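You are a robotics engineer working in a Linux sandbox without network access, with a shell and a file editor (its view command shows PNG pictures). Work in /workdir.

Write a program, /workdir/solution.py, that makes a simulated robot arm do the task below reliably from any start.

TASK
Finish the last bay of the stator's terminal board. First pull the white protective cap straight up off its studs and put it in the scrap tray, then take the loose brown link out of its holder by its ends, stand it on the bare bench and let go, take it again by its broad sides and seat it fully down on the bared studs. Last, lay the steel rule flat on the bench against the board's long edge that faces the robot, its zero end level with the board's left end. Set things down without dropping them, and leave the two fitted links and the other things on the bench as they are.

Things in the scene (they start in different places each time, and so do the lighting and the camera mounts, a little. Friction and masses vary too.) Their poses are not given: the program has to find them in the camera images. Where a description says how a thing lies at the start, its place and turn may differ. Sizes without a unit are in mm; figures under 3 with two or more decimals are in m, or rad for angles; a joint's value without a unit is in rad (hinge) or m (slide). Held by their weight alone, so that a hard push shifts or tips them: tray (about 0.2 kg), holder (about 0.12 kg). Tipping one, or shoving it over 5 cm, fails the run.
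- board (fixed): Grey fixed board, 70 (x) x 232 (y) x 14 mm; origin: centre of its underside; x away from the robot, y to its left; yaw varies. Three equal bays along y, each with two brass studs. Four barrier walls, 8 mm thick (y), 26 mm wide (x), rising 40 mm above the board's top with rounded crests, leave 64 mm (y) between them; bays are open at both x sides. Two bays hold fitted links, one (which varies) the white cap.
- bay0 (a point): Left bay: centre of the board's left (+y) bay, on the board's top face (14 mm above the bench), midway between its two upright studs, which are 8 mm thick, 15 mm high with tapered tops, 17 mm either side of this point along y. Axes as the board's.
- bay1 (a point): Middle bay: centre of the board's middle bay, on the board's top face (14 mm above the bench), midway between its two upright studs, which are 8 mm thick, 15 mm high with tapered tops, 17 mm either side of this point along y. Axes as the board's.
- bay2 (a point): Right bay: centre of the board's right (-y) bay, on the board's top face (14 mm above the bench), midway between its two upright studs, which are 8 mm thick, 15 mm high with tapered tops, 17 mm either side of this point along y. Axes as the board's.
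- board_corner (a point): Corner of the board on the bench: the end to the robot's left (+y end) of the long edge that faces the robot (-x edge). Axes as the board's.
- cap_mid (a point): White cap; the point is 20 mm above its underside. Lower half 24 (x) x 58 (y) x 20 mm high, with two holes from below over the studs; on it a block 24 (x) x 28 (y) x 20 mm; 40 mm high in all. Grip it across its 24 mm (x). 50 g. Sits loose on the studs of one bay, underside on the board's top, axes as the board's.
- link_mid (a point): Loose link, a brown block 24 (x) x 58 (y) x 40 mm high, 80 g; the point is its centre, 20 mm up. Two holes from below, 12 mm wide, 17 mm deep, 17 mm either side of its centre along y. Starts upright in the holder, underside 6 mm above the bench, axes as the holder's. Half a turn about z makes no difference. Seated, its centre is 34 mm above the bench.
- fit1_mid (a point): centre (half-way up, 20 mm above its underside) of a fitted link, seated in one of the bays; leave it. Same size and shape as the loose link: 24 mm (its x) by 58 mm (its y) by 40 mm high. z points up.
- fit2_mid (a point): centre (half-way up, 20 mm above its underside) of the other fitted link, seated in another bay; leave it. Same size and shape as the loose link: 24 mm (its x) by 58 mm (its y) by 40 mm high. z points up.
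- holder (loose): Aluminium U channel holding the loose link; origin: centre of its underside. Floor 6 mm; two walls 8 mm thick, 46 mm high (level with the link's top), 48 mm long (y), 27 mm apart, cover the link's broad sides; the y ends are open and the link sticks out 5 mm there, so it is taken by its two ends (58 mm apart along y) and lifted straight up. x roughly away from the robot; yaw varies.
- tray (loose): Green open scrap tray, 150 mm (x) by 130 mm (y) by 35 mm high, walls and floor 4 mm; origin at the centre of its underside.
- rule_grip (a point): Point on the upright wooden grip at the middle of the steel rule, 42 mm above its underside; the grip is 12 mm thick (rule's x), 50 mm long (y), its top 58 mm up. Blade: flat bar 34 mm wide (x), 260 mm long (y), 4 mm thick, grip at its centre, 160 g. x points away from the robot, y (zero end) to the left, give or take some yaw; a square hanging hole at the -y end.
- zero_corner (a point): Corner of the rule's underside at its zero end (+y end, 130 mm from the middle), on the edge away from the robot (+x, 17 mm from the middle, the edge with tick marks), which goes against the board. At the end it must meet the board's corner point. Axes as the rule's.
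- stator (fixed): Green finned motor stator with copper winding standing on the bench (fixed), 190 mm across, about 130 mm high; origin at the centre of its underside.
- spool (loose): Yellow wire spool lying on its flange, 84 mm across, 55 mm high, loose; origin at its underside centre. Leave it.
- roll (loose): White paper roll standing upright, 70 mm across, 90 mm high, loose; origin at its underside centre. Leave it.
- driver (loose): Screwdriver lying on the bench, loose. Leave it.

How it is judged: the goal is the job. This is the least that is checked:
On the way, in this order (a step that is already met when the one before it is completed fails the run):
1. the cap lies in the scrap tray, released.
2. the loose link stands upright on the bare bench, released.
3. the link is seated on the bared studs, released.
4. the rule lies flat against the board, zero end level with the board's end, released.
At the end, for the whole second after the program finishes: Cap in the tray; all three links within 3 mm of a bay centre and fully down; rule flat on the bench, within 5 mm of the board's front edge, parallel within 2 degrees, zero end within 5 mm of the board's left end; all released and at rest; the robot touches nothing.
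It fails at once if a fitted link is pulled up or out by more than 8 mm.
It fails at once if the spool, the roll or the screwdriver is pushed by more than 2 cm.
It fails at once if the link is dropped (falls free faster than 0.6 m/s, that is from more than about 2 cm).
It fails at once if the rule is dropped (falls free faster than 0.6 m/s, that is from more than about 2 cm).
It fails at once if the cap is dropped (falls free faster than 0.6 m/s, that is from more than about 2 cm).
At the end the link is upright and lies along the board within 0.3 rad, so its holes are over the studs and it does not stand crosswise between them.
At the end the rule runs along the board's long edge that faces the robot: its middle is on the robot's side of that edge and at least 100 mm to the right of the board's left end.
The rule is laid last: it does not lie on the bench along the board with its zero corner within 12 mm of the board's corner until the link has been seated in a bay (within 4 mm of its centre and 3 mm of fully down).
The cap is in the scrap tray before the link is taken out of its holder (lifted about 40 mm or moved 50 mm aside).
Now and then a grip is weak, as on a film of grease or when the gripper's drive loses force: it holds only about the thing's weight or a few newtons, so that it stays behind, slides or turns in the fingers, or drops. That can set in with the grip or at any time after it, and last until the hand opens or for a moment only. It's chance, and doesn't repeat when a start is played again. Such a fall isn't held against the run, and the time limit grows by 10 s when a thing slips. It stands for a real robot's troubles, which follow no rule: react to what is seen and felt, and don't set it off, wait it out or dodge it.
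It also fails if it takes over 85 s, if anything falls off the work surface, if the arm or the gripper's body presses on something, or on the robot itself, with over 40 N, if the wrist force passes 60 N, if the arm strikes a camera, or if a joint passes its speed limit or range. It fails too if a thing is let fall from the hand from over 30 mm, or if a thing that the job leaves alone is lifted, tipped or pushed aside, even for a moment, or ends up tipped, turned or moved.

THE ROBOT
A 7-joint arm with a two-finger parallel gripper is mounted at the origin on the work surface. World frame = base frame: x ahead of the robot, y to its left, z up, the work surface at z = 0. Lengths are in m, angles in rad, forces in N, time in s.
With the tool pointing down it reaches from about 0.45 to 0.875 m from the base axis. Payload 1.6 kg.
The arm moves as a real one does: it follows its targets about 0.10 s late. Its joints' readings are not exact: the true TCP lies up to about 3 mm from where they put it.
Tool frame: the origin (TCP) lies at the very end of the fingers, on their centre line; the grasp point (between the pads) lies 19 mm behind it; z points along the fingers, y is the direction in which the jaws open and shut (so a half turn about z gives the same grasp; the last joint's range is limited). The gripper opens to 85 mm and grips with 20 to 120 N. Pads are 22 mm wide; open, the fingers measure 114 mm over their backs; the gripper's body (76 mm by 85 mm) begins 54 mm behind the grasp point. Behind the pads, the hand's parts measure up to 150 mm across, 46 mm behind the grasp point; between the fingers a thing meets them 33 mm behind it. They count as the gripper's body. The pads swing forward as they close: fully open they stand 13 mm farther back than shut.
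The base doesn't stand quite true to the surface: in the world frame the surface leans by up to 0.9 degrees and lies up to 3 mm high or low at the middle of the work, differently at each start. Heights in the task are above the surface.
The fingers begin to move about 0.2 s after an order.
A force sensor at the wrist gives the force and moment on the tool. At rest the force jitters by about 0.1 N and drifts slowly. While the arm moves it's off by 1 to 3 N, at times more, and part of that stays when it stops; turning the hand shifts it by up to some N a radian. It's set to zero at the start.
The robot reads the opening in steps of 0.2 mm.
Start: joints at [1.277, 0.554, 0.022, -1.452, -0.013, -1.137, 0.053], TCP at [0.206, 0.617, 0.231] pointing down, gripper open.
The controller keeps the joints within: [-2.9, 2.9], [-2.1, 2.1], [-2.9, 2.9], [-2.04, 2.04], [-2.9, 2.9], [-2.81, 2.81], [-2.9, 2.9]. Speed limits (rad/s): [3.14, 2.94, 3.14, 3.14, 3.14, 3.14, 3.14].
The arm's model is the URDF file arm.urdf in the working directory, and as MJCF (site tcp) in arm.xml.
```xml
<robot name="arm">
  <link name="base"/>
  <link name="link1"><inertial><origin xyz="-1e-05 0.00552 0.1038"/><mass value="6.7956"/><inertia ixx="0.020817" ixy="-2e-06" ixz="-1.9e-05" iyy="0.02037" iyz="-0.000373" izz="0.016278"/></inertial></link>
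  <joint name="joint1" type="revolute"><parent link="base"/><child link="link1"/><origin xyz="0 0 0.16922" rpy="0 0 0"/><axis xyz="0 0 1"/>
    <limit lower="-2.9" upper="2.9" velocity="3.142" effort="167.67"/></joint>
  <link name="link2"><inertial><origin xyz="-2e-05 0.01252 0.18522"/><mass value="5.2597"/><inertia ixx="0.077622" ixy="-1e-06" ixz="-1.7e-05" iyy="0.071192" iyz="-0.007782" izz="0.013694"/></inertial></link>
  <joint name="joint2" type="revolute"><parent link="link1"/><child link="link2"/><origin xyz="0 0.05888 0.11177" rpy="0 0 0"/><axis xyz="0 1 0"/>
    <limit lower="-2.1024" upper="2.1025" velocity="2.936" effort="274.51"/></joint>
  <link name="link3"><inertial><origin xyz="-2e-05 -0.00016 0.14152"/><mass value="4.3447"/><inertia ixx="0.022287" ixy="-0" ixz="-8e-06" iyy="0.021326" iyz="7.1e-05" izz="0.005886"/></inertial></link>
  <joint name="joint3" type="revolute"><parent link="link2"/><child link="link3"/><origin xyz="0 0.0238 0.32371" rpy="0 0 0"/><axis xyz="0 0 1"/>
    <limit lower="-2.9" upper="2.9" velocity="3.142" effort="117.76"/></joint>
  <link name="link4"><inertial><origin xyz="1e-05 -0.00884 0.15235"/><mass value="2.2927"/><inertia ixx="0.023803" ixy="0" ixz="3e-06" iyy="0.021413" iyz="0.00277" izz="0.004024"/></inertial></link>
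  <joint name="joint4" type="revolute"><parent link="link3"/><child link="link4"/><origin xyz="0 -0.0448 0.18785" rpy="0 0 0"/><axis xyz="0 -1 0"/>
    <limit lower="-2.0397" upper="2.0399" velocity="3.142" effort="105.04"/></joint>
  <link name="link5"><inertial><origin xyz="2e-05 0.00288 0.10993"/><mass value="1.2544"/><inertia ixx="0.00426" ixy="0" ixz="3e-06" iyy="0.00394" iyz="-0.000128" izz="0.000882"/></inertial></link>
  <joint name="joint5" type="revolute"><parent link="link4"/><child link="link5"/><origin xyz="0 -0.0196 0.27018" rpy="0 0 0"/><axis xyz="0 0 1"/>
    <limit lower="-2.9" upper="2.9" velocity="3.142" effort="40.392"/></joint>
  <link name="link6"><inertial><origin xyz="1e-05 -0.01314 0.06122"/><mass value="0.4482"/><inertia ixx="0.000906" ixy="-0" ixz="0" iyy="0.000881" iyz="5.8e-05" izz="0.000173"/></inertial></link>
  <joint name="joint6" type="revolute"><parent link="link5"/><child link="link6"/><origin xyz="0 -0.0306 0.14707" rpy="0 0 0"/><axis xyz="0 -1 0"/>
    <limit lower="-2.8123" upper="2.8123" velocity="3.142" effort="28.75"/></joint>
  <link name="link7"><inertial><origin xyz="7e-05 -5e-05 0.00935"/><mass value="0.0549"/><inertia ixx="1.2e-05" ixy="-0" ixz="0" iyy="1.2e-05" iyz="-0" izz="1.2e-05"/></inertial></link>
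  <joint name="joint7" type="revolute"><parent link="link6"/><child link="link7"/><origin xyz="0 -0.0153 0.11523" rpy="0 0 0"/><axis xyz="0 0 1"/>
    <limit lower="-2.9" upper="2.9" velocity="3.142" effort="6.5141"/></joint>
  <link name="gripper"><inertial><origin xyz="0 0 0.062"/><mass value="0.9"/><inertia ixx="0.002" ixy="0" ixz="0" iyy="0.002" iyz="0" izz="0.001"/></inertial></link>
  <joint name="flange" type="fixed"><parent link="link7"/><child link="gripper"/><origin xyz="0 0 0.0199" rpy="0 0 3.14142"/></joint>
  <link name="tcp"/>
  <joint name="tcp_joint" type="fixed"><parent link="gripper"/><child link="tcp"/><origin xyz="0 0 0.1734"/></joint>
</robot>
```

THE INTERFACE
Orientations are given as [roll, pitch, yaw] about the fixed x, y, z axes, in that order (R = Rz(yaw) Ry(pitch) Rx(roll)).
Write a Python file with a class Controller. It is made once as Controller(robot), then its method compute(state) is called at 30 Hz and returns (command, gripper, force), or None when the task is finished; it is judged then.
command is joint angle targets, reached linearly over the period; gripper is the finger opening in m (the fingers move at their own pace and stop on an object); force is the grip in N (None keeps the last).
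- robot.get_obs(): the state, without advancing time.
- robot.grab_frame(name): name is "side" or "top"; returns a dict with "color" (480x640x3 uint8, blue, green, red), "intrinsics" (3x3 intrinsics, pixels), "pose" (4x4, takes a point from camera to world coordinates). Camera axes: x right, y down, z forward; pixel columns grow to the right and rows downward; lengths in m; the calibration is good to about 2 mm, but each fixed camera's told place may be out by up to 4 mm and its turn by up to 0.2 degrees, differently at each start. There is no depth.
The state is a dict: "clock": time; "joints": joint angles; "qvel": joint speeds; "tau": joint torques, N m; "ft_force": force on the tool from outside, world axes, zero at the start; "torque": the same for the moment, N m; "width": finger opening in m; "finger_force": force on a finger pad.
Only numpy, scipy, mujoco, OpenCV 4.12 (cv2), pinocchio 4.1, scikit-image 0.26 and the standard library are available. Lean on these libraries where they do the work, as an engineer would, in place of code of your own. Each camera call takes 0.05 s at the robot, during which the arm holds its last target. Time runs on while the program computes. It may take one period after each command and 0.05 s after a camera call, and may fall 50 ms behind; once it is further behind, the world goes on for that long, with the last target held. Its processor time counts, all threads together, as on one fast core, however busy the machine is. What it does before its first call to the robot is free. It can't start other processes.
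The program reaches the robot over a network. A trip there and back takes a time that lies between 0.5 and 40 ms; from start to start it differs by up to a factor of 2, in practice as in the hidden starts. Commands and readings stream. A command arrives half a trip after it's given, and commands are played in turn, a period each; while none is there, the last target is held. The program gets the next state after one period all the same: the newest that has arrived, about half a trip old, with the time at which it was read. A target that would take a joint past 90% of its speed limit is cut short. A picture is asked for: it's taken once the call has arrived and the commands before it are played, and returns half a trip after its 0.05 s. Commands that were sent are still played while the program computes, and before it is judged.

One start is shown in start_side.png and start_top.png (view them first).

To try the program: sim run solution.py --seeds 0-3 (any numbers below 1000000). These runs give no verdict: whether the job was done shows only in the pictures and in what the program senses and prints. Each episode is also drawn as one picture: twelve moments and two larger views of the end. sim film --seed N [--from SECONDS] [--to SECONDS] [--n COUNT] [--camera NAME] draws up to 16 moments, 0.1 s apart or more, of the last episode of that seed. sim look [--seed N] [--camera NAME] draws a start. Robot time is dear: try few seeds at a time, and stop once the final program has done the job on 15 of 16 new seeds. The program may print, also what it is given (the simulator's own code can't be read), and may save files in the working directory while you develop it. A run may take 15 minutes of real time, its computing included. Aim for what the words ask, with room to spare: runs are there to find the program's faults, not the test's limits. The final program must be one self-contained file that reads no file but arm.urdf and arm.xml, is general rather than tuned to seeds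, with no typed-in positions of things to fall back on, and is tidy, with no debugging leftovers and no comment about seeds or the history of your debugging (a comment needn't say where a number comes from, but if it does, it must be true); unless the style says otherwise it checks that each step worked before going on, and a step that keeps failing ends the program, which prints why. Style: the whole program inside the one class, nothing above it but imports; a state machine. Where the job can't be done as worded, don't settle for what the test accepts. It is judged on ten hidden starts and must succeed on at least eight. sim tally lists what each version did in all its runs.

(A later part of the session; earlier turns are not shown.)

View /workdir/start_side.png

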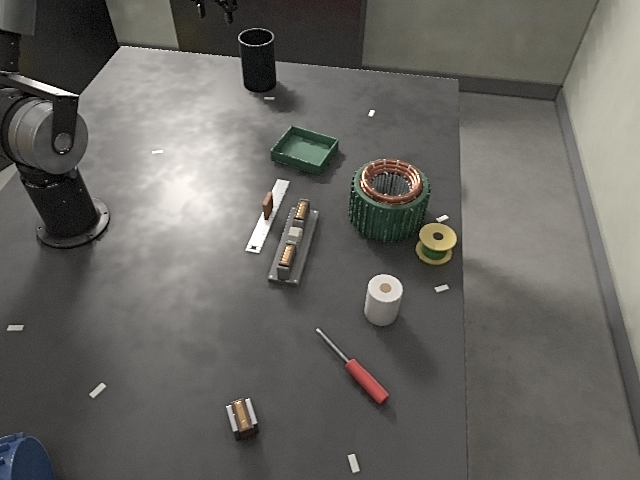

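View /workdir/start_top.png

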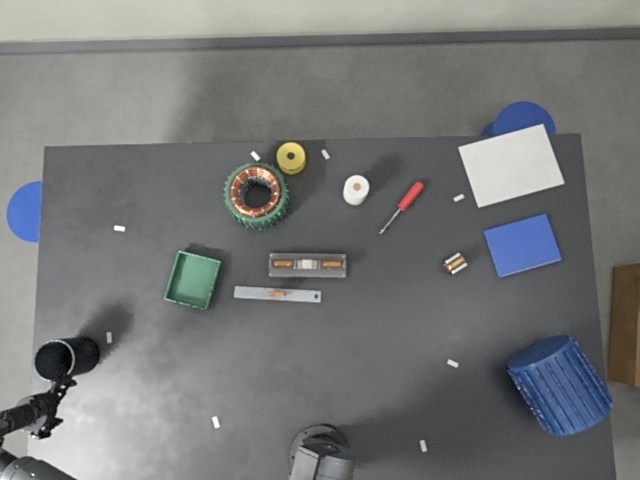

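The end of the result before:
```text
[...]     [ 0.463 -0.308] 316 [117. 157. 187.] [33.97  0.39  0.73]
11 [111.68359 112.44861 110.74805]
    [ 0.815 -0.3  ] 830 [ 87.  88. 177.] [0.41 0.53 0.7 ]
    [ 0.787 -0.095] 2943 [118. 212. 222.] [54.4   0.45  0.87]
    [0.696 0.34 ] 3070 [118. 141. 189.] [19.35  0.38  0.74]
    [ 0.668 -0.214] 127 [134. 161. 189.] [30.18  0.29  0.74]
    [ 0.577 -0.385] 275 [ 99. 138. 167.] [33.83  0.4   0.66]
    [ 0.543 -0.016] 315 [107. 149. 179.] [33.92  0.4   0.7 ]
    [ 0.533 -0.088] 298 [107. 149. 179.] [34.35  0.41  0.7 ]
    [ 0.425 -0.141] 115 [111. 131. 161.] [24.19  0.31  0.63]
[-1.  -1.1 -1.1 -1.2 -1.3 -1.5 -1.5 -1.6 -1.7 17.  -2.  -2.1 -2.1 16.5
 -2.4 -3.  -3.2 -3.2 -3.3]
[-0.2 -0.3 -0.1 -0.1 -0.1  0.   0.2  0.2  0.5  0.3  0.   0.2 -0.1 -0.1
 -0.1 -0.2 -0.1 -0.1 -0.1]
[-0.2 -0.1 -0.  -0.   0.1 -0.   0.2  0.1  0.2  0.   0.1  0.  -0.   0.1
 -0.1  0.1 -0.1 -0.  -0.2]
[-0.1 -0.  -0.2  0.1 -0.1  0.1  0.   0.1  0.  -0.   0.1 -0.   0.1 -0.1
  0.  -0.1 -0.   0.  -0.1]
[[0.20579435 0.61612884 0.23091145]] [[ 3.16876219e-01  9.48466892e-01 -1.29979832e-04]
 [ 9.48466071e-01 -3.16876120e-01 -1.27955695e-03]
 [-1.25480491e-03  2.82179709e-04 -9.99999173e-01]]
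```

```bash
cd /workdir; cat > exp1.py <<'E'
import numpy as np, pickle, time, mujoco
from scipy.spatial.transform import Rotation as Ro
class Controller:
    def __init__(s, robot):
        s.r=robot; s.m=mujoco.MjModel.from_xml_path('arm.xml'); s.d=mujoco.MjData(s.m); s.g=None; s.log=[]; s.w=.085; s.tag=''
    def fk(s,q):
        s.d.qpos[:]=q; mujoco.mj_kinematics(s.m,s.d); return s.d.site_xpos[0].copy(), s.d.site_xmat[0].reshape(3,3).copy()
    def ik(s,p,psi):
        R=np.array([[-np.sin(psi),np.cos(psi),0],[np.cos(psi),np.sin(psi),0],[0,0,-1]]); q=s.q.copy(); J=np.zeros((6,7))
        for i in range(4):
            x,M=s.fk(q); mujoco.mj_comPos(s.m,s.d); mujoco.mj_jacSite(s.m,s.d,J[:3],J[3:],0)
            e=np.r_[p-x,Ro.from_matrix(R@M.T).as_rotvec()]; k=[0,1,3,4,5,6]
            q[k]+=np.linalg.solve(J[:,k],e)
        s.q=q; s.p=np.array(p); s.psi=psi
    def move(s,p,psi,T):
        p0,a0=s.p.copy(),s.psi; n=int(T*30)
        for i in range(1,n+1):
            t=i/n; u=t**3*(10-15*t+6*t*t); s.ik(p0+(np.array(p)-p0)*u,a0+(psi-a0)*u); yield
    def wait(s,T):
        for i in range(int(T*30)): yield
    def touch(s,v,thr):
        f0=s.st['ft_force'].copy()
        for i in range(200):
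            if (s.st['ft_force']-f0)[2]>thr: break
            s.ik(s.p-[0,0,v/30],s.psi); yield
    def run(s):
        s.q=s.st['joints'].copy(); s.p,R=s.fk(s.q); s.psi=np.arctan2(R[1,1],R[0,1])
        s.tag='move'; s.w=0
        yield from s.move([.55,-.1,.2],0,2); yield from s.move([.55,-.2,.12],0,.6);  yield from s.move([.55,-.2,.015],0,.8)
        s.tag='wait'; yield from s.wait(.6)
        for v in (.01,.025):
            s.tag='touch'; yield from s.touch(v,4)
            s.tag='hold'; yield from s.wait(.6)
            s.tag='up'; yield from s.move(s.p+[0,0,.012],0,.4); yield from s.wait(.4)
        s.tag='open';s.w=.085;yield from s.wait(1.2)
        s.tag='close';s.w=.024;yield from s.wait(1.2)
    def compute(s, st):
        s.st=st
        if s.g is None: s.g=s.run()
        try: next(s.g)
        except StopIteration:
            pickle.dump(s.log,open('data/exp1.pkl','wb')); return None
        s.log.append((s.tag,st,s.p.copy(),s.fk(st['joints'])[0]))
        return s.q,s.w,40
E
sim run exp1.py --seeds 0; python - <<'E'
import pickle,numpy as np
np.set_printoptions(precision=2,suppress=True,linewidth=200)
for i,(t,st,p,x) in enumerate(pickle.load(open('/workdir/data/exp1.pkl','rb'))):
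    if i%(5 if t=='move' else 2)==0: print(t,round(st['clock'],2),p*1e3,(x-p)*1e3,st['ft_force'],st['torque'],round(st['width']*1e3,1),round(st['finger_force'],1))
E
```

```text
seed 0: ran (12.51 s)
  peaks (forces smoothed over 0.04 s; joint_speed as a share of its limit): {'wrist_N': 41.34, 'joint_speed': 0.58}
seed 0 drawn, picture: /workdir/pics/film_15_0.png
1 run
move 0.0 [205.37 616.12 230.44] [-0.02  0.03  0.  ] [0. 0. 0.] [-0. -0. -0.] 85.3 0.0
move 0.16 [208.3  610.02 230.18] [-3.05  5.77 -0.41] [-0.19  0.36 -0.01] [ 0.01 -0.   -0.01] 85.3 0.0
move 0.33 [221.18 583.27 229.04] [-12.26  23.62  -0.63] [-0.49  1.05  0.42] [ 0.04  0.03 -0.01] 70.9 0.0
move 0.49 [247.36 528.88 226.73] [-23.21  46.94   0.56] [-0.23  1.46  0.42] [0.07 0.04 0.02] 46.6 0.0
move 0.66 [286.4  447.74 223.28] [-33.81  69.57   2.  ] [-1.16  1.61  0.12] [ 0.07  0.04 -0.01] 20.2 0.0
move 0.82 [335.1  346.54 218.98] [-41.45  86.43   3.75] [-2.04  0.16  0.31] [0.05 0.04 0.  ] 0.0 0.0
move 0.99 [388.44 235.71 214.27] [-44.75  94.52   5.23] [-0.92  1.01 -0.66] [ 0.02  0.02 -0.  ] 0.0 0.0
move 1.16 [440.6  127.34 209.66] [-43.23  92.37   5.98] [ 0.23  0.52 -0.11] [-0.01  0.02 -0.  ] 0.0 0.0
move 1.32 [485.96  33.07 205.66] [-38.26  79.62   5.6 ] [-2.01 -0.1  -0.63] [-0.04  0.02 -0.  ] 0.0 0.0
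move 1.49 [520.11 -37.89 202.64] [-28.6   59.37   3.98] [0.15 0.2  0.23] [-0.05 -0.    0.01] 0.0 0.0
move 1.66 [540.83 -80.94 200.81] [-17.73  35.06   1.79] [ 0.05 -0.99  0.7 ] [-0.06  0.   -0.  ] 0.0 0.0
move 1.82 [549.08 -98.08 200.08] [-7.64 13.1   0.17] [-0.5  -0.57  0.05] [-0.05  0.01 -0.  ] 0.0 0.0
move 1.99 [ 550.   -100.16  199.87] [-1.58  1.47  0.03] [-0.6  -0.08 -0.09] [-0.02  0.02  0.01] 0.0 0.0
move 2.16 [ 550.   -120.99  183.21] [-0.46 20.38 16.48] [-1.76  1.33  0.17] [0.09 0.08 0.  ] 0.0 0.0
move 2.33 [ 550.   -170.16  143.87] [ 2.26 43.03 36.44] [-0.71  2.19  1.44] [0.08 0.03 0.  ] 0.0 0.0
move 2.49 [ 550.   -198.85  120.92] [-0.19 23.52 18.44] [-2.13 -0.71 -1.35] [-0.07  0.05  0.01] 0.0 0.0
move 2.66 [ 550.   -200.    118.31] [-2.24  0.83 -0.18] [-0.98 -0.75 -1.03] [-0.05  0.05 -0.01] 0.0 0.0
move 2.83 [ 550.   -200.     97.96] [ 1.26 -0.78 19.9 ] [-1.    0.16  0.98] [-0.    0.02  0.01] 0.0 0.0
move 2.99 [ 550.   -200.     59.33] [ 2.25 -0.73 36.29] [-1.09 -1.11  0.8 ] [0.01 0.04 0.  ] 0.0 0.0
move 3.16 [ 550.   -200.     25.87] [ 1.26 -0.36 29.3 ] [-1.36 -0.02 -0.82] [ 0.01  0.04 -0.  ] 0.0 0.0
move 3.33 [ 550.   -200.     15.07] [-0.11  0.06  8.09] [-0.23 -0.72 -1.16] [0.   0.04 0.  ] 0.0 0.0
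wait 3.39 [ 550. -200.   15.] [-0.42  0.16  2.13] [-1.29 -0.1  -0.68] [0.01 0.04 0.  ] 0.0 0.0
wait 3.46 [ 550. -200.   15.] [-0.28  0.1   0.1 ] [-1.11  0.2  -0.41] [0.   0.05 0.  ] 0.0 0.0
wait 3.52 [ 550. -200.   15.] [ 0.15 -0.05  0.15] [-1.09  0.23 -0.28] [ 0.01  0.06 -0.01] 0.0 0.0
wait 3.59 [ 550. -200.   15.] [ 0.38 -0.12  0.38] [-1.08  0.26 -0.01] [0.01 0.04 0.01] 0.0 0.0
wait 3.66 [ 550. -200.   15.] [ 0.5  -0.15  0.58] [-1.04  0.03 -0.14] [0.01 0.04 0.01] 0.0 0.0
wait 3.73 [ 550. -200.   15.] [ 0.52 -0.17  0.62] [-1.19  0.08 -0.1 ] [0.01 0.02 0.  ] 0.0 0.0
wait 3.79 [ 550. -200.   15.] [ 0.4  -0.12  0.57] [-1.01  0.04 -0.07] [0.02 0.03 0.01] 0.0 0.0
wait 3.86 [ 550. -200.   15.] [ 0.29 -0.1   0.53] [-1.03  0.05  0.02] [0.01 0.04 0.01] 0.0 0.0
wait 3.92 [ 550. -200.   15.] [ 0.26 -0.09  0.51] [-1.07  0.08 -0.15] [ 0.01  0.05 -0.01] 0.0 0.0
touch 3.99 [ 550.   -200.     14.67] [ 0.26 -0.08  0.84] [-0.96  0.22 -0.05] [ 0.02  0.04 -0.  ] 0.0 0.0
touch 4.06 [ 550. -200.   14.] [ 0.25 -0.07  1.51] [-0.99  0.1  -0.02] [ 0.02  0.05 -0.  ] 0.0 0.0
touch 4.12 [ 550.   -200.     13.33] [ 0.39 -0.13  2.12] [-0.98 -0.11  0.03] [0.01 0.05 0.  ] 0.0 0.0
touch 4.19 [ 550.   -200.     12.67] [ 0.48 -0.15  2.36] [-0.91 -0.13  0.06] [ 0.01  0.03 -0.01] 0.0 0.0
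touch 4.26 [ 550. -200.   12.] [ 0.4  -0.09  2.21] [-0.71 -0.19  0.21] [0.   0.03 0.01] 0.0 0.0
touch 4.33 [ 550.   -200.     11.33] [ 0.22 -0.1   1.9 ] [-1.11  0.06 -0.15] [-0.    0.03  0.01] 0.0 0.0
touch 4.39 [ 550.   -200.     10.67] [ 0.1  -0.06  1.65] [-1.17  0.17 -0.22] [ 0.    0.05 -0.  ] 0.0 0.0
touch 4.46 [ 550. -200.   10.] [ 0.04 -0.01  1.49] [-0.78  0.16 -0.23] [ 0.01  0.04 -0.  ] 0.0 0.0
touch 4.53 [ 550.   -200.      9.33] [0.02 0.02 1.42] [-0.85  0.28 -0.12] [0.02 0.04 0.  ] 0.0 0.0
touch 4.59 [ 550.   -200.      8.67] [0.01 0.03 1.41] [-0.76  0.07 -0.19] [0.   0.03 0.  ] 0.0 0.0
touch 4.66 [ 550. -200.    8.] [ 0.02 -0.03  1.41] [-0.9  -0.15 -0.01] [-0.01  0.03 -0.  ] 0.0 0.0
touch 4.72 [ 550.   -200.      7.33] [ 0.02 -0.02  1.41] [-0.85  0.09 -0.01] [0.01 0.04 0.01] 0.0 0.0
touch 4.79 [ 550.   -200.      6.67] [ 0.01 -0.03  1.4 ] [-1.04 -0.05 -0.06] [ 0.01  0.03 -0.01] 0.0 0.0
touch 4.86 [ 550. -200.    6.] [0.01 0.01 1.4 ] [-0.89 -0.09 -0.06] [0.01 0.04 0.  ] 0.0 0.0
touch 4.92 [ 550.   -200.      5.33] [0.01 0.02 1.39] [-0.9   0.08  0.06] [ 0.01  0.03 -0.01] 0.0 0.0
touch 4.99 [ 550.   -200.      4.67] [0.   0.03 1.38] [-0.71  0.   -0.03] [ 0.    0.03 -0.01] 0.0 0.0
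touch 5.06 [ 550. -200.    4.] [-0.   -0.03  1.38] [-0.94 -0.08 -0.19] [ 0.01  0.04 -0.  ] 0.0 0.0
touch 5.12 [ 550.   -200.      3.33] [-0.   -0.03  1.38] [-1.41 -0.01 -0.22] [0.   0.03 0.  ] 0.0 0.0
touch 5.19 [ 550.   -200.      2.67] [0.01 0.   1.39] [-1.11 -0.33 -0.04] [0.   0.05 0.01] 0.0 0.0
touch 5.26 [ 550. -200.    2.] [-0.01  0.    1.39] [-0.92 -0.17  0.15] [0.01 0.03 0.  ] 0.0 0.0
touch 5.33 [ 550.   -200.      1.33] [-0.    0.03  1.38] [-0.91  0.06 -0.28] [ 0.01  0.03 -0.  ] 0.0 0.0
touch 5.39 [ 550.   -200.      0.67] [-0.   -0.02  1.38] [-1.08  0.23 -0.08] [0.01 0.03 0.01] 0.0 0.0
hold 5.46 [ 550.   -200.      0.67] [ 0.01 -0.04  1.01] [-3.64  2.08 18.85] [ 0.5   0.58 -0.  ] 0.0 9.4
hold 5.53 [ 550.   -200.      0.67] [ 0.01 -0.04  1.01] [-3.7   1.33 18.4 ] [0.34 0.57 0.  ] 0.0 9.2
hold 5.59 [ 550.   -200.      0.67] [ 0.02 -0.04  1.02] [-3.89  1.67 18.06] [ 0.4   0.57 -0.  ] 0.0 9.0
hold 5.66 [ 550.   -200.      0.67] [ 0.01 -0.04  1.02] [-3.63  1.58 17.95] [ 0.35  0.57 -0.  ] 0.0 9.0
hold 5.72 [ 550.   -200.      0.67] [ 0.02 -0.03  1.02] [-3.76  1.56 18.03] [0.36 0.6  0.  ] 0.0 9.0
hold 5.79 [ 550.   -200.      0.67] [ 0.02 -0.03  1.01] [-3.7   1.46 18.14] [ 0.38  0.58 -0.01] 0.0 9.0
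hold 5.86 [ 550.   -200.      0.67] [ 0.01 -0.02  1.01] [-3.73  1.66 18.01] [ 0.37  0.58 -0.  ] 0.0 9.0
hold 5.92 [ 550.   -200.      0.67] [ 0.02 -0.03  1.02] [-3.69  1.62 18.03] [ 0.36  0.59 -0.  ] 0.0 9.0
hold 5.99 [ 550.   -200.      0.67] [ 0.01 -0.04  1.01] [-3.73  1.73 17.88] [ 0.36  0.58 -0.  ] 0.0 9.0
up 6.06 [ 550.   -200.      1.09] [ 0.01 -0.04  0.59] [-3.74  1.56 17.98] [0.37 0.59 0.02] 0.0 9.0
up 6.12 [ 550.   -200.      3.19] [ 0.02 -0.04 -1.51] [-3.75  1.57 18.  ] [0.37 0.59 0.01] 0.0 9.0
up 6.19 [ 550.   -200.      6.67] [ 0.01 -0.04 -4.95] [-3.03  0.8  11.31] [ 0.22  0.44 -0.  ] 0.0 5.7
up 6.26 [ 550.   -200.     10.15] [-0.02  0.   -7.82] [-0.89 -0.24 -0.19] [-0.01  0.02  0.  ] 0.0 0.0
up 6.33 [ 550.   -200.     12.24] [-0.86  0.2  -7.77] [-1.47 -0.16  0.16] [ 0.01  0.04 -0.  ] 0.0 0.0
up 6.39 [ 550.   -200.     12.67] [-1.13  0.2  -4.78] [-1.01 -0.06 -0.09] [0.01 0.02 0.01] 0.0 0.0
up 6.46 [ 550.   -200.     12.67] [-0.82  0.05 -1.69] [-1.07 -0.02 -0.02] [ 0.01  0.04 -0.01] 0.0 0.0
up 6.53 [ 550.   -200.     12.67] [-0.23 -0.09 -0.08] [-1.13 -0.23  0.09] [-0.    0.03 -0.  ] 0.0 0.0
up 6.59 [ 550.   -200.     12.67] [-0.13 -0.04  0.17] [-1.01  0.12 -0.35] [-0.    0.04 -0.01] 0.0 0.0
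up 6.66 [ 550.   -200.     12.67] [-0.13 -0.    0.2 ] [-0.93  0.14 -0.05] [0.01 0.03 0.01] 0.0 0.0
up 6.72 [ 550.   -200.     12.67] [-0.07  0.03  0.22] [-0.83  0.05 -0.03] [ 0.    0.04 -0.01] 0.0 0.0
up 6.79 [ 550.   -200.     12.67] [0.01 0.02 0.26] [-0.97  0.1  -0.14] [ 0.01  0.03 -0.01] 0.0 0.0
touch 6.86 [ 550. -200.   11.] [0.06 0.03 1.96] [-1.13  0.09 -0.14] [0.02 0.04 0.  ] 0.0 0.0
touch 6.92 [ 550.   -200.      9.33] [0.06 0.04 3.52] [-1.13  0.27  0.15] [0.02 0.03 0.  ] 0.0 0.0
touch 6.99 [ 550.   -200.      7.67] [-0.01  0.08  4.23] [-0.87  0.06  0.2 ] [ 0.01  0.05 -0.01] 0.0 0.0
touch 7.06 [ 550. -200.    6.] [0.25 0.02 4.19] [-1.05 -0.01  0.18] [ 0.02  0.05 -0.01] 0.0 0.0
touch 7.12 [ 550.   -200.      4.33] [0.38 0.03 3.91] [-1.18  0.22  0.38] [0.01 0.02 0.  ] 0.0 0.0
touch 7.19 [ 550.   -200.      2.67] [0.49 0.04 3.68] [-0.9   0.24  0.34] [0.01 0.04 0.  ] 0.0 0.0
touch 7.26 [ 550. -200.    1.] [0.66 0.01 3.63] [-0.99  0.29 -0.24] [ 0.01  0.04 -0.  ] 0.0 0.0
touch 7.33 [ 550.   -200.     -0.67] [0.67 0.06 3.61] [-0.56  0.13  0.04] [-0.    0.03 -0.  ] 0.0 0.0
hold 7.39 [ 550.  -200.    -1.5] [0.54 0.09 3.09] [-5.57  3.89 30.73] [0.82 1.08 0.02] 0.0 14.5
hold 7.46 [ 550.  -200.    -1.5] [0.57 0.08 3.07] [-7.84  5.15 40.41] [1.05 1.31 0.03] 0.0 20.2
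hold 7.53 [ 550.  -200.    -1.5] [0.58 0.09 3.07] [-7.8   5.16 40.46] [1.07 1.37 0.01] 0.0 20.2
hold 7.59 [ 550.  -200.    -1.5] [0.58 0.1  3.07] [-7.81  5.2  40.41] [1.09 1.37 0.01] 0.0 20.2
hold 7.66 [ 550.  -200.    -1.5] [0.58 0.09 3.07] [-7.79  5.27 40.4 ] [1.07 1.37 0.01] 0.0 20.2
hold 7.72 [ 550.  -200.    -1.5] [0.57 0.09 3.06] [-7.89  5.12 40.44] [1.08 1.37 0.01] 0.0 20.2
hold 7.79 [ 550.  -200.    -1.5] [0.59 0.09 3.08] [-7.77  5.2  40.31] [1.07 1.38 0.01] 0.0 20.2
hold 7.86 [ 550.  -200.    -1.5] [0.58 0.07 3.07] [-7.85  5.14 40.39] [ 1.08  1.38 -0.  ] 0.0 20.2
hold 7.92 [ 550.  -200.    -1.5] [0.57 0.08 3.07] [-7.81  5.21 40.46] [1.07 1.38 0.01] 0.0 20.2
up 7.99 [ 550.   -200.     -1.44] [0.57 0.09 3.01] [-7.8   5.12 40.37] [1.06 1.37 0.01] 0.0 20.2
up 8.06 [ 550.   -200.     -0.26] [0.57 0.1  1.82] [-7.75  5.18 40.32] [1.07 1.36 0.01] 0.0 20.2
up 8.12 [ 550.   -200.      2.66] [ 0.58  0.09 -1.08] [-7.82  5.17 40.13] [1.07 1.36 0.  ] 0.0 20.1
up 8.19 [ 550.   -200.      6.34] [ 0.57  0.09 -4.63] [-4.61  2.37 14.07] [0.48 0.77 0.01] 0.0 7.0
up 8.26 [ 550.   -200.      9.26] [ 0.57  0.09 -7.03] [-0.46 -0.15 -0.38] [-0.01  0.02  0.  ] 0.0 0.0
up 8.32 [ 550.   -200.     10.44] [-0.13  0.24 -6.17] [-1.01 -0.66  0.03] [-0.    0.05  0.  ] 0.0 0.0
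up 8.39 [ 550.  -200.    10.5] [-0.4   0.28 -3.29] [-1.05 -0.09  0.44] [ 0.01  0.03 -0.  ] 0.0 0.0
up 8.46 [ 550.  -200.    10.5] [-0.17  0.16 -1.05] [-1.09  0.14  0.39] [0.02 0.03 0.01] 0.0 0.0
up 8.53 [ 550.  -200.    10.5] [-0.08  0.14 -0.2 ] [-0.95  0.21 -0.04] [0.01 0.03 0.01] 0.0 0.0
up 8.59 [ 550.  -200.    10.5] [-0.19  0.16 -0.16] [-0.93  0.11 -0.17] [0.01 0.03 0.01] 0.0 0.0
up 8.66 [ 550.  -200.    10.5] [-0.24  0.18 -0.16] [-0.9  -0.02 -0.27] [0.   0.03 0.01] 0.0 0.0
up 8.72 [ 550.  -200.    10.5] [-0.29  0.18 -0.16] [-0.78  0.1  -0.11] [ 0.01  0.03 -0.  ] 0.0 0.0
open 8.79 [ 550.  -200.    10.5] [-0.29  0.19 -0.15] [-0.82  0.08 -0.17] [ 0.01  0.03 -0.01] 0.0 0.0
open 8.86 [ 550.  -200.    10.5] [-0.32  0.2  -0.16] [-0.88  0.04 -0.24] [0.01 0.02 0.01] 0.0 0.0
open 8.93 [ 550.  -200.    10.5] [-0.33  0.19 -0.16] [-0.96  0.08 -0.06] [ 0.01  0.03 -0.01] 0.0 0.0
open 8.99 [ 550.  -200.    10.5] [-0.18  0.15 -0.1 ] [-0.95 -0.03  0.03] [0.   0.03 0.01] 0.0 0.0
open 9.06 [ 550.  -200.    10.5] [-0.07  0.13 -0.06] [-1.03  0.03 -0.1 ] [ 0.    0.03 -0.01] 6.0 0.0
open 9.12 [ 550.  -200.    10.5] [-0.04  0.11 -0.05] [-0.97  0.08  0.04] [ 0.    0.02 -0.01] 15.8 0.0
open 9.19 [ 550.  -200.    10.5] [-0.02  0.09 -0.03] [-1.03 -0.08  0.04] [0.   0.02 0.  ] 25.8 0.0
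open 9.26 [ 550.  -200.    10.5] [ 0.01  0.1  -0.03] [-1.05 -0.02 -0.05] [ 0.    0.04 -0.  ] 35.7 0.0
open 9.32 [ 550.  -200.    10.5] [ 0.02  0.08 -0.02] [-0.98  0.08  0.  ] [0.02 0.03 0.  ] 45.7 0.0
open 9.39 [ 550.  -200.    10.5] [ 0.02  0.07 -0.02] [-1.06  0.12 -0.01] [ 0.01  0.04 -0.  ] 55.6 0.0
open 9.46 [ 550.  -200.    10.5] [ 0.03  0.1  -0.02] [-0.94  0.04 -0.12] [0.02 0.04 0.  ] 65.3 0.0
open 9.53 [ 550.  -200.    10.5] [ 0.04  0.08 -0.01] [-0.9   0.01 -0.14] [0.01 0.04 0.01] 74.6 0.0
open 9.59 [ 550.  -200.    10.5] [ 0.04  0.08 -0.02] [-0.94  0.01 -0.12] [-0.01  0.04  0.01] 83.3 0.0
open 9.66 [ 550.  -200.    10.5] [ 0.05  0.08 -0.01] [-0.95 -0.11 -0.12] [-0.    0.04  0.  ] 85.0 0.0
open 9.72 [ 550.  -200.    10.5] [ 0.04  0.06 -0.01] [-1.04  0.02 -0.18] [0.   0.04 0.  ] 85.0 0.0
open 9.79 [ 550.  -200.    10.5] [ 0.04  0.08 -0.01] [-1.02  0.07 -0.17] [0.01 0.04 0.  ] 85.0 0.0
open 9.86 [ 550.  -200.    10.5] [-0.01  0.08 -0.  ] [-1.16 -0.   -0.17] [ 0.01  0.03 -0.01] 85.0 0.0
open 9.93 [ 550.  -200.    10.5] [-0.03  0.09 -0.01] [-0.79 -0.01 -0.17] [-0.    0.05 -0.01] 85.0 0.0
close 9.99 [ 550.  -200.    10.5] [-0.03  0.1  -0.01] [-0.96  0.03 -0.07] [0.   0.03 0.01] 85.0 0.0
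close 10.06 [ 550.  -200.    10.5] [-0.02  0.11 -0.01] [-0.78  0.13 -0.04] [0.   0.03 0.01] 85.0 0.0
close 10.12 [ 550.  -200.    10.5] [-0.04  0.1  -0.02] [-0.94  0.08 -0.12] [0.01 0.03 0.  ] 85.0 0.0
close 10.19 [ 550.  -200.    10.5] [-0.02  0.1  -0.01] [-0.84  0.1  -0.01] [-0.    0.04  0.01] 85.0 0.0
close 10.26 [ 550.  -200.    10.5] [-0.02  0.11 -0.01] [-1.09  0.07 -0.06] [-0.    0.03  0.  ] 79.4 0.0
close 10.32 [ 550.  -200.    10.5] [-0.02  0.09 -0.01] [-0.97  0.05  0.05] [-0.    0.03  0.01] 70.5 0.0
close 10.39 [ 550.  -200.    10.5] [-0.03  0.11 -0.01] [-0.9   0.02 -0.23] [0.01 0.04 0.  ] 61.0 0.0
close 10.46 [ 550.  -200.    10.5] [-0.01  0.09 -0.  ] [-0.95 -0.06  0.02] [0.01 0.04 0.01] 51.2 0.0
close 10.53 [ 550.  -200.    10.5] [-0.02  0.12 -0.01] [-0.95 -0.02 -0.12] [ 0.    0.03 -0.01] 40.8 0.0
close 10.59 [ 550.  -200.    10.5] [-0.03  0.09 -0.  ] [-0.83  0.05  0.02] [0.01 0.04 0.  ] 30.4 0.0
close 10.66 [ 550.  -200.    10.5] [-0.01  0.11 -0.01] [-0.79 -0.1  -0.03] [ 0.01  0.05 -0.01] 24.1 0.0
close 10.72 [ 550.  -200.    10.5] [-0.01  0.09  0.  ] [-1.03 -0.12 -0.15] [0.01 0.04 0.01] 24.0 0.0
close 10.79 [ 550.  -200.    10.5] [-0.02  0.09 -0.01] [-0.99 -0.05 -0.13] [ 0.01  0.03 -0.  ] 24.0 0.0
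close 10.86 [ 550.  -200.    10.5] [-0.03  0.08 -0.  ] [-0.88 -0.01  0.01] [ 0.    0.04 -0.  ] 24.0 0.0
close 10.93 [ 550.  -200.    10.5] [-0.02  0.09 -0.  ] [-0.97  0.02 -0.13] [-0.    0.05  0.  ] 24.0 0.0
close 10.99 [ 550.  -200.    10.5] [-0.02  0.09  0.  ] [-1.02  0.1  -0.11] [ 0.01  0.03 -0.01] 24.0 0.0
close 11.06 [ 550.  -200.    10.5] [-0.02  0.1  -0.  ] [-0.87 -0.16 -0.08] [0.01 0.04 0.  ] 24.0 0.0
close 11.12 [ 550.  -200.    10.5] [-0.03  0.1  -0.02] [-0.9  -0.05 -0.09] [-0.01  0.04  0.01] 24.0 0.0
```

```bash
cd /workdir; cat > reach.py <<'E'
import numpy as np, mujoco
from scipy.optimize import minimize
m=mujoco.MjModel.from_xml_path('arm.xml');d=mujoco.MjData(m)
def fk(q):
    d.qpos[:]=q;mujoco.mj_kinematics(m,d);return d.site_xpos[0].copy(),d.site_xmat[0].reshape(3,3).copy()
np.set_printoptions(precision=2,suppress=True)
for z in (.025,.1):
  for q3 in np.arange(-1.5,1.51,.25):
    out=[]
    for sg in (1,-1):
        b=[(-2.9,2.9),(-2.1,2.1),(q3,q3),(-2.02,-.25),(-2.9,2.9),(-2.8,2.8),(0,0)]
        r=minimize(lambda q:sg*fk(q)[0][0],[0,.6,q3,-1.5,0,-1,0],bounds=b,constraints={'type':'eq','fun':lambda q:np.r_[fk(q)[0][1:]-[0,z],fk(q)[1][:2,2]]},method='SLSQP')
        out.append((round(fk(r.x)[0][0],3),r.x))
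    print(z,q3,out[0][0],out[0][1],out[1][0],'elbow z',(fk(out[0][1]),d.xpos[4].copy())[1])
E
python reach.py
```

```text
0.025 -1.5 0.399 [ 0.77  1.53 -1.5  -2.02  1.56 -1.49  0.  ] 0.907 elbow z [0.31 0.41 0.35]
0.025 -1.25 0.401 [ 0.77  1.24 -1.25 -2.02  1.39 -1.15  0.  ] 0.908 elbow z [0.29 0.38 0.49]
0.025 -1.0 0.408 [ 0.7   1.   -1.   -2.02  1.19 -0.87  0.  ] 0.909 elbow z [0.28 0.31 0.59]
0.025 -0.75 0.423 [ 0.57  0.83 -0.75 -2.02  0.93 -0.68  0.  ] 0.911 elbow z [0.27 0.24 0.65]
0.025 -0.5 0.444 [ 0.42  0.72 -0.5  -2.02  0.63 -0.56  0.  ] 0.913 elbow z [0.27 0.17 0.68]
0.025 -0.25 0.47 [ 0.24  0.65 -0.25 -2.02  0.31 -0.51  0.  ] 0.917 elbow z [0.28 0.11 0.7 ]
0.025 0.0 0.498 [ 0.06  0.62  0.   -2.02  0.   -0.51  0.  ] 0.921 elbow z [0.29 0.05 0.7 ]
0.025 0.25 0.526 [-0.14  0.61  0.25 -2.02 -0.28 -0.54  0.  ] 0.924 elbow z [ 0.31 -0.    0.69]
0.025 0.5 0.55 [-0.33  0.63  0.5  -2.02 -0.52 -0.61  0.  ] 0.928 elbow z [ 0.32 -0.06  0.68]
0.025 0.75 0.57 [-0.5   0.69  0.75 -2.02 -0.72 -0.72  0.  ] 0.932 elbow z [ 0.33 -0.12  0.66]
0.025 1.0 0.586 [-0.67  0.78  1.   -2.02 -0.9  -0.86  0.  ] 0.935 elbow z [ 0.34 -0.19  0.62]
0.025 1.25 0.598 [-0.8   0.93  1.25 -2.02 -1.06 -1.06  0.  ] 0.937 elbow z [ 0.35 -0.26  0.55]
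0.025 1.5 0.605 [-0.89  1.15  1.5  -2.02 -1.21 -1.33  0.  ] 0.939 elbow z [ 0.37 -0.33  0.45]
0.1 -1.5 0.384 [ 0.81  1.29 -1.5  -2.02  1.35 -1.39  0.  ] 0.9 elbow z [0.27 0.4  0.47]
0.1 -1.25 0.388 [ 0.82  1.01 -1.25 -2.02  1.14 -1.08  0.  ] 0.9 elbow z [0.23 0.35 0.59]
0.1 -1.0 0.399 [ 0.74  0.79 -1.   -2.02  0.9  -0.86  0.  ] 0.901 elbow z [0.21 0.27 0.67]
0.1 -0.75 0.416 [ 0.61  0.64 -0.75 -2.02  0.65 -0.74  0.  ] 0.903 elbow z [0.2  0.2  0.71]
0.1 -0.5 0.437 [ 0.44  0.54 -0.5  -2.02  0.41 -0.67  0.  ] 0.906 elbow z [0.2  0.14 0.73]
0.1 -0.25 0.461 [ 0.25  0.49 -0.25 -2.02  0.19 -0.65  0.  ] 0.909 elbow z [0.21 0.1  0.74]
0.1 0.0 0.485 [ 0.06  0.46  0.   -2.02  0.   -0.66  0.  ] 0.913 elbow z [0.23 0.05 0.74]
0.1 0.25 0.508 [-0.14  0.46  0.25 -2.02 -0.17 -0.68  0.  ] 0.917 elbow z [0.24 0.01 0.73]
0.1 0.5 0.531 [-0.33  0.48  0.5  -2.02 -0.34 -0.72  0.  ] 0.921 elbow z [ 0.25 -0.04  0.73]
0.1 0.75 0.551 [-0.51  0.52  0.75 -2.02 -0.5  -0.79  0.  ] 0.925 elbow z [ 0.27 -0.09  0.71]
0.1 1.0 0.568 [-0.67  0.6   1.   -2.02 -0.66 -0.89  0.  ] 0.928 elbow z [ 0.29 -0.15  0.68]
0.1 1.25 0.582 [-0.81  0.73  1.25 -2.02 -0.83 -1.03  0.  ] 0.93 elbow z [ 0.31 -0.22  0.64]
0.1 1.5 0.591 [-0.91  0.92  1.5  -2.02 -0.99 -1.25  0.  ] 0.931 elbow z [ 0.33 -0.3   0.55]
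```

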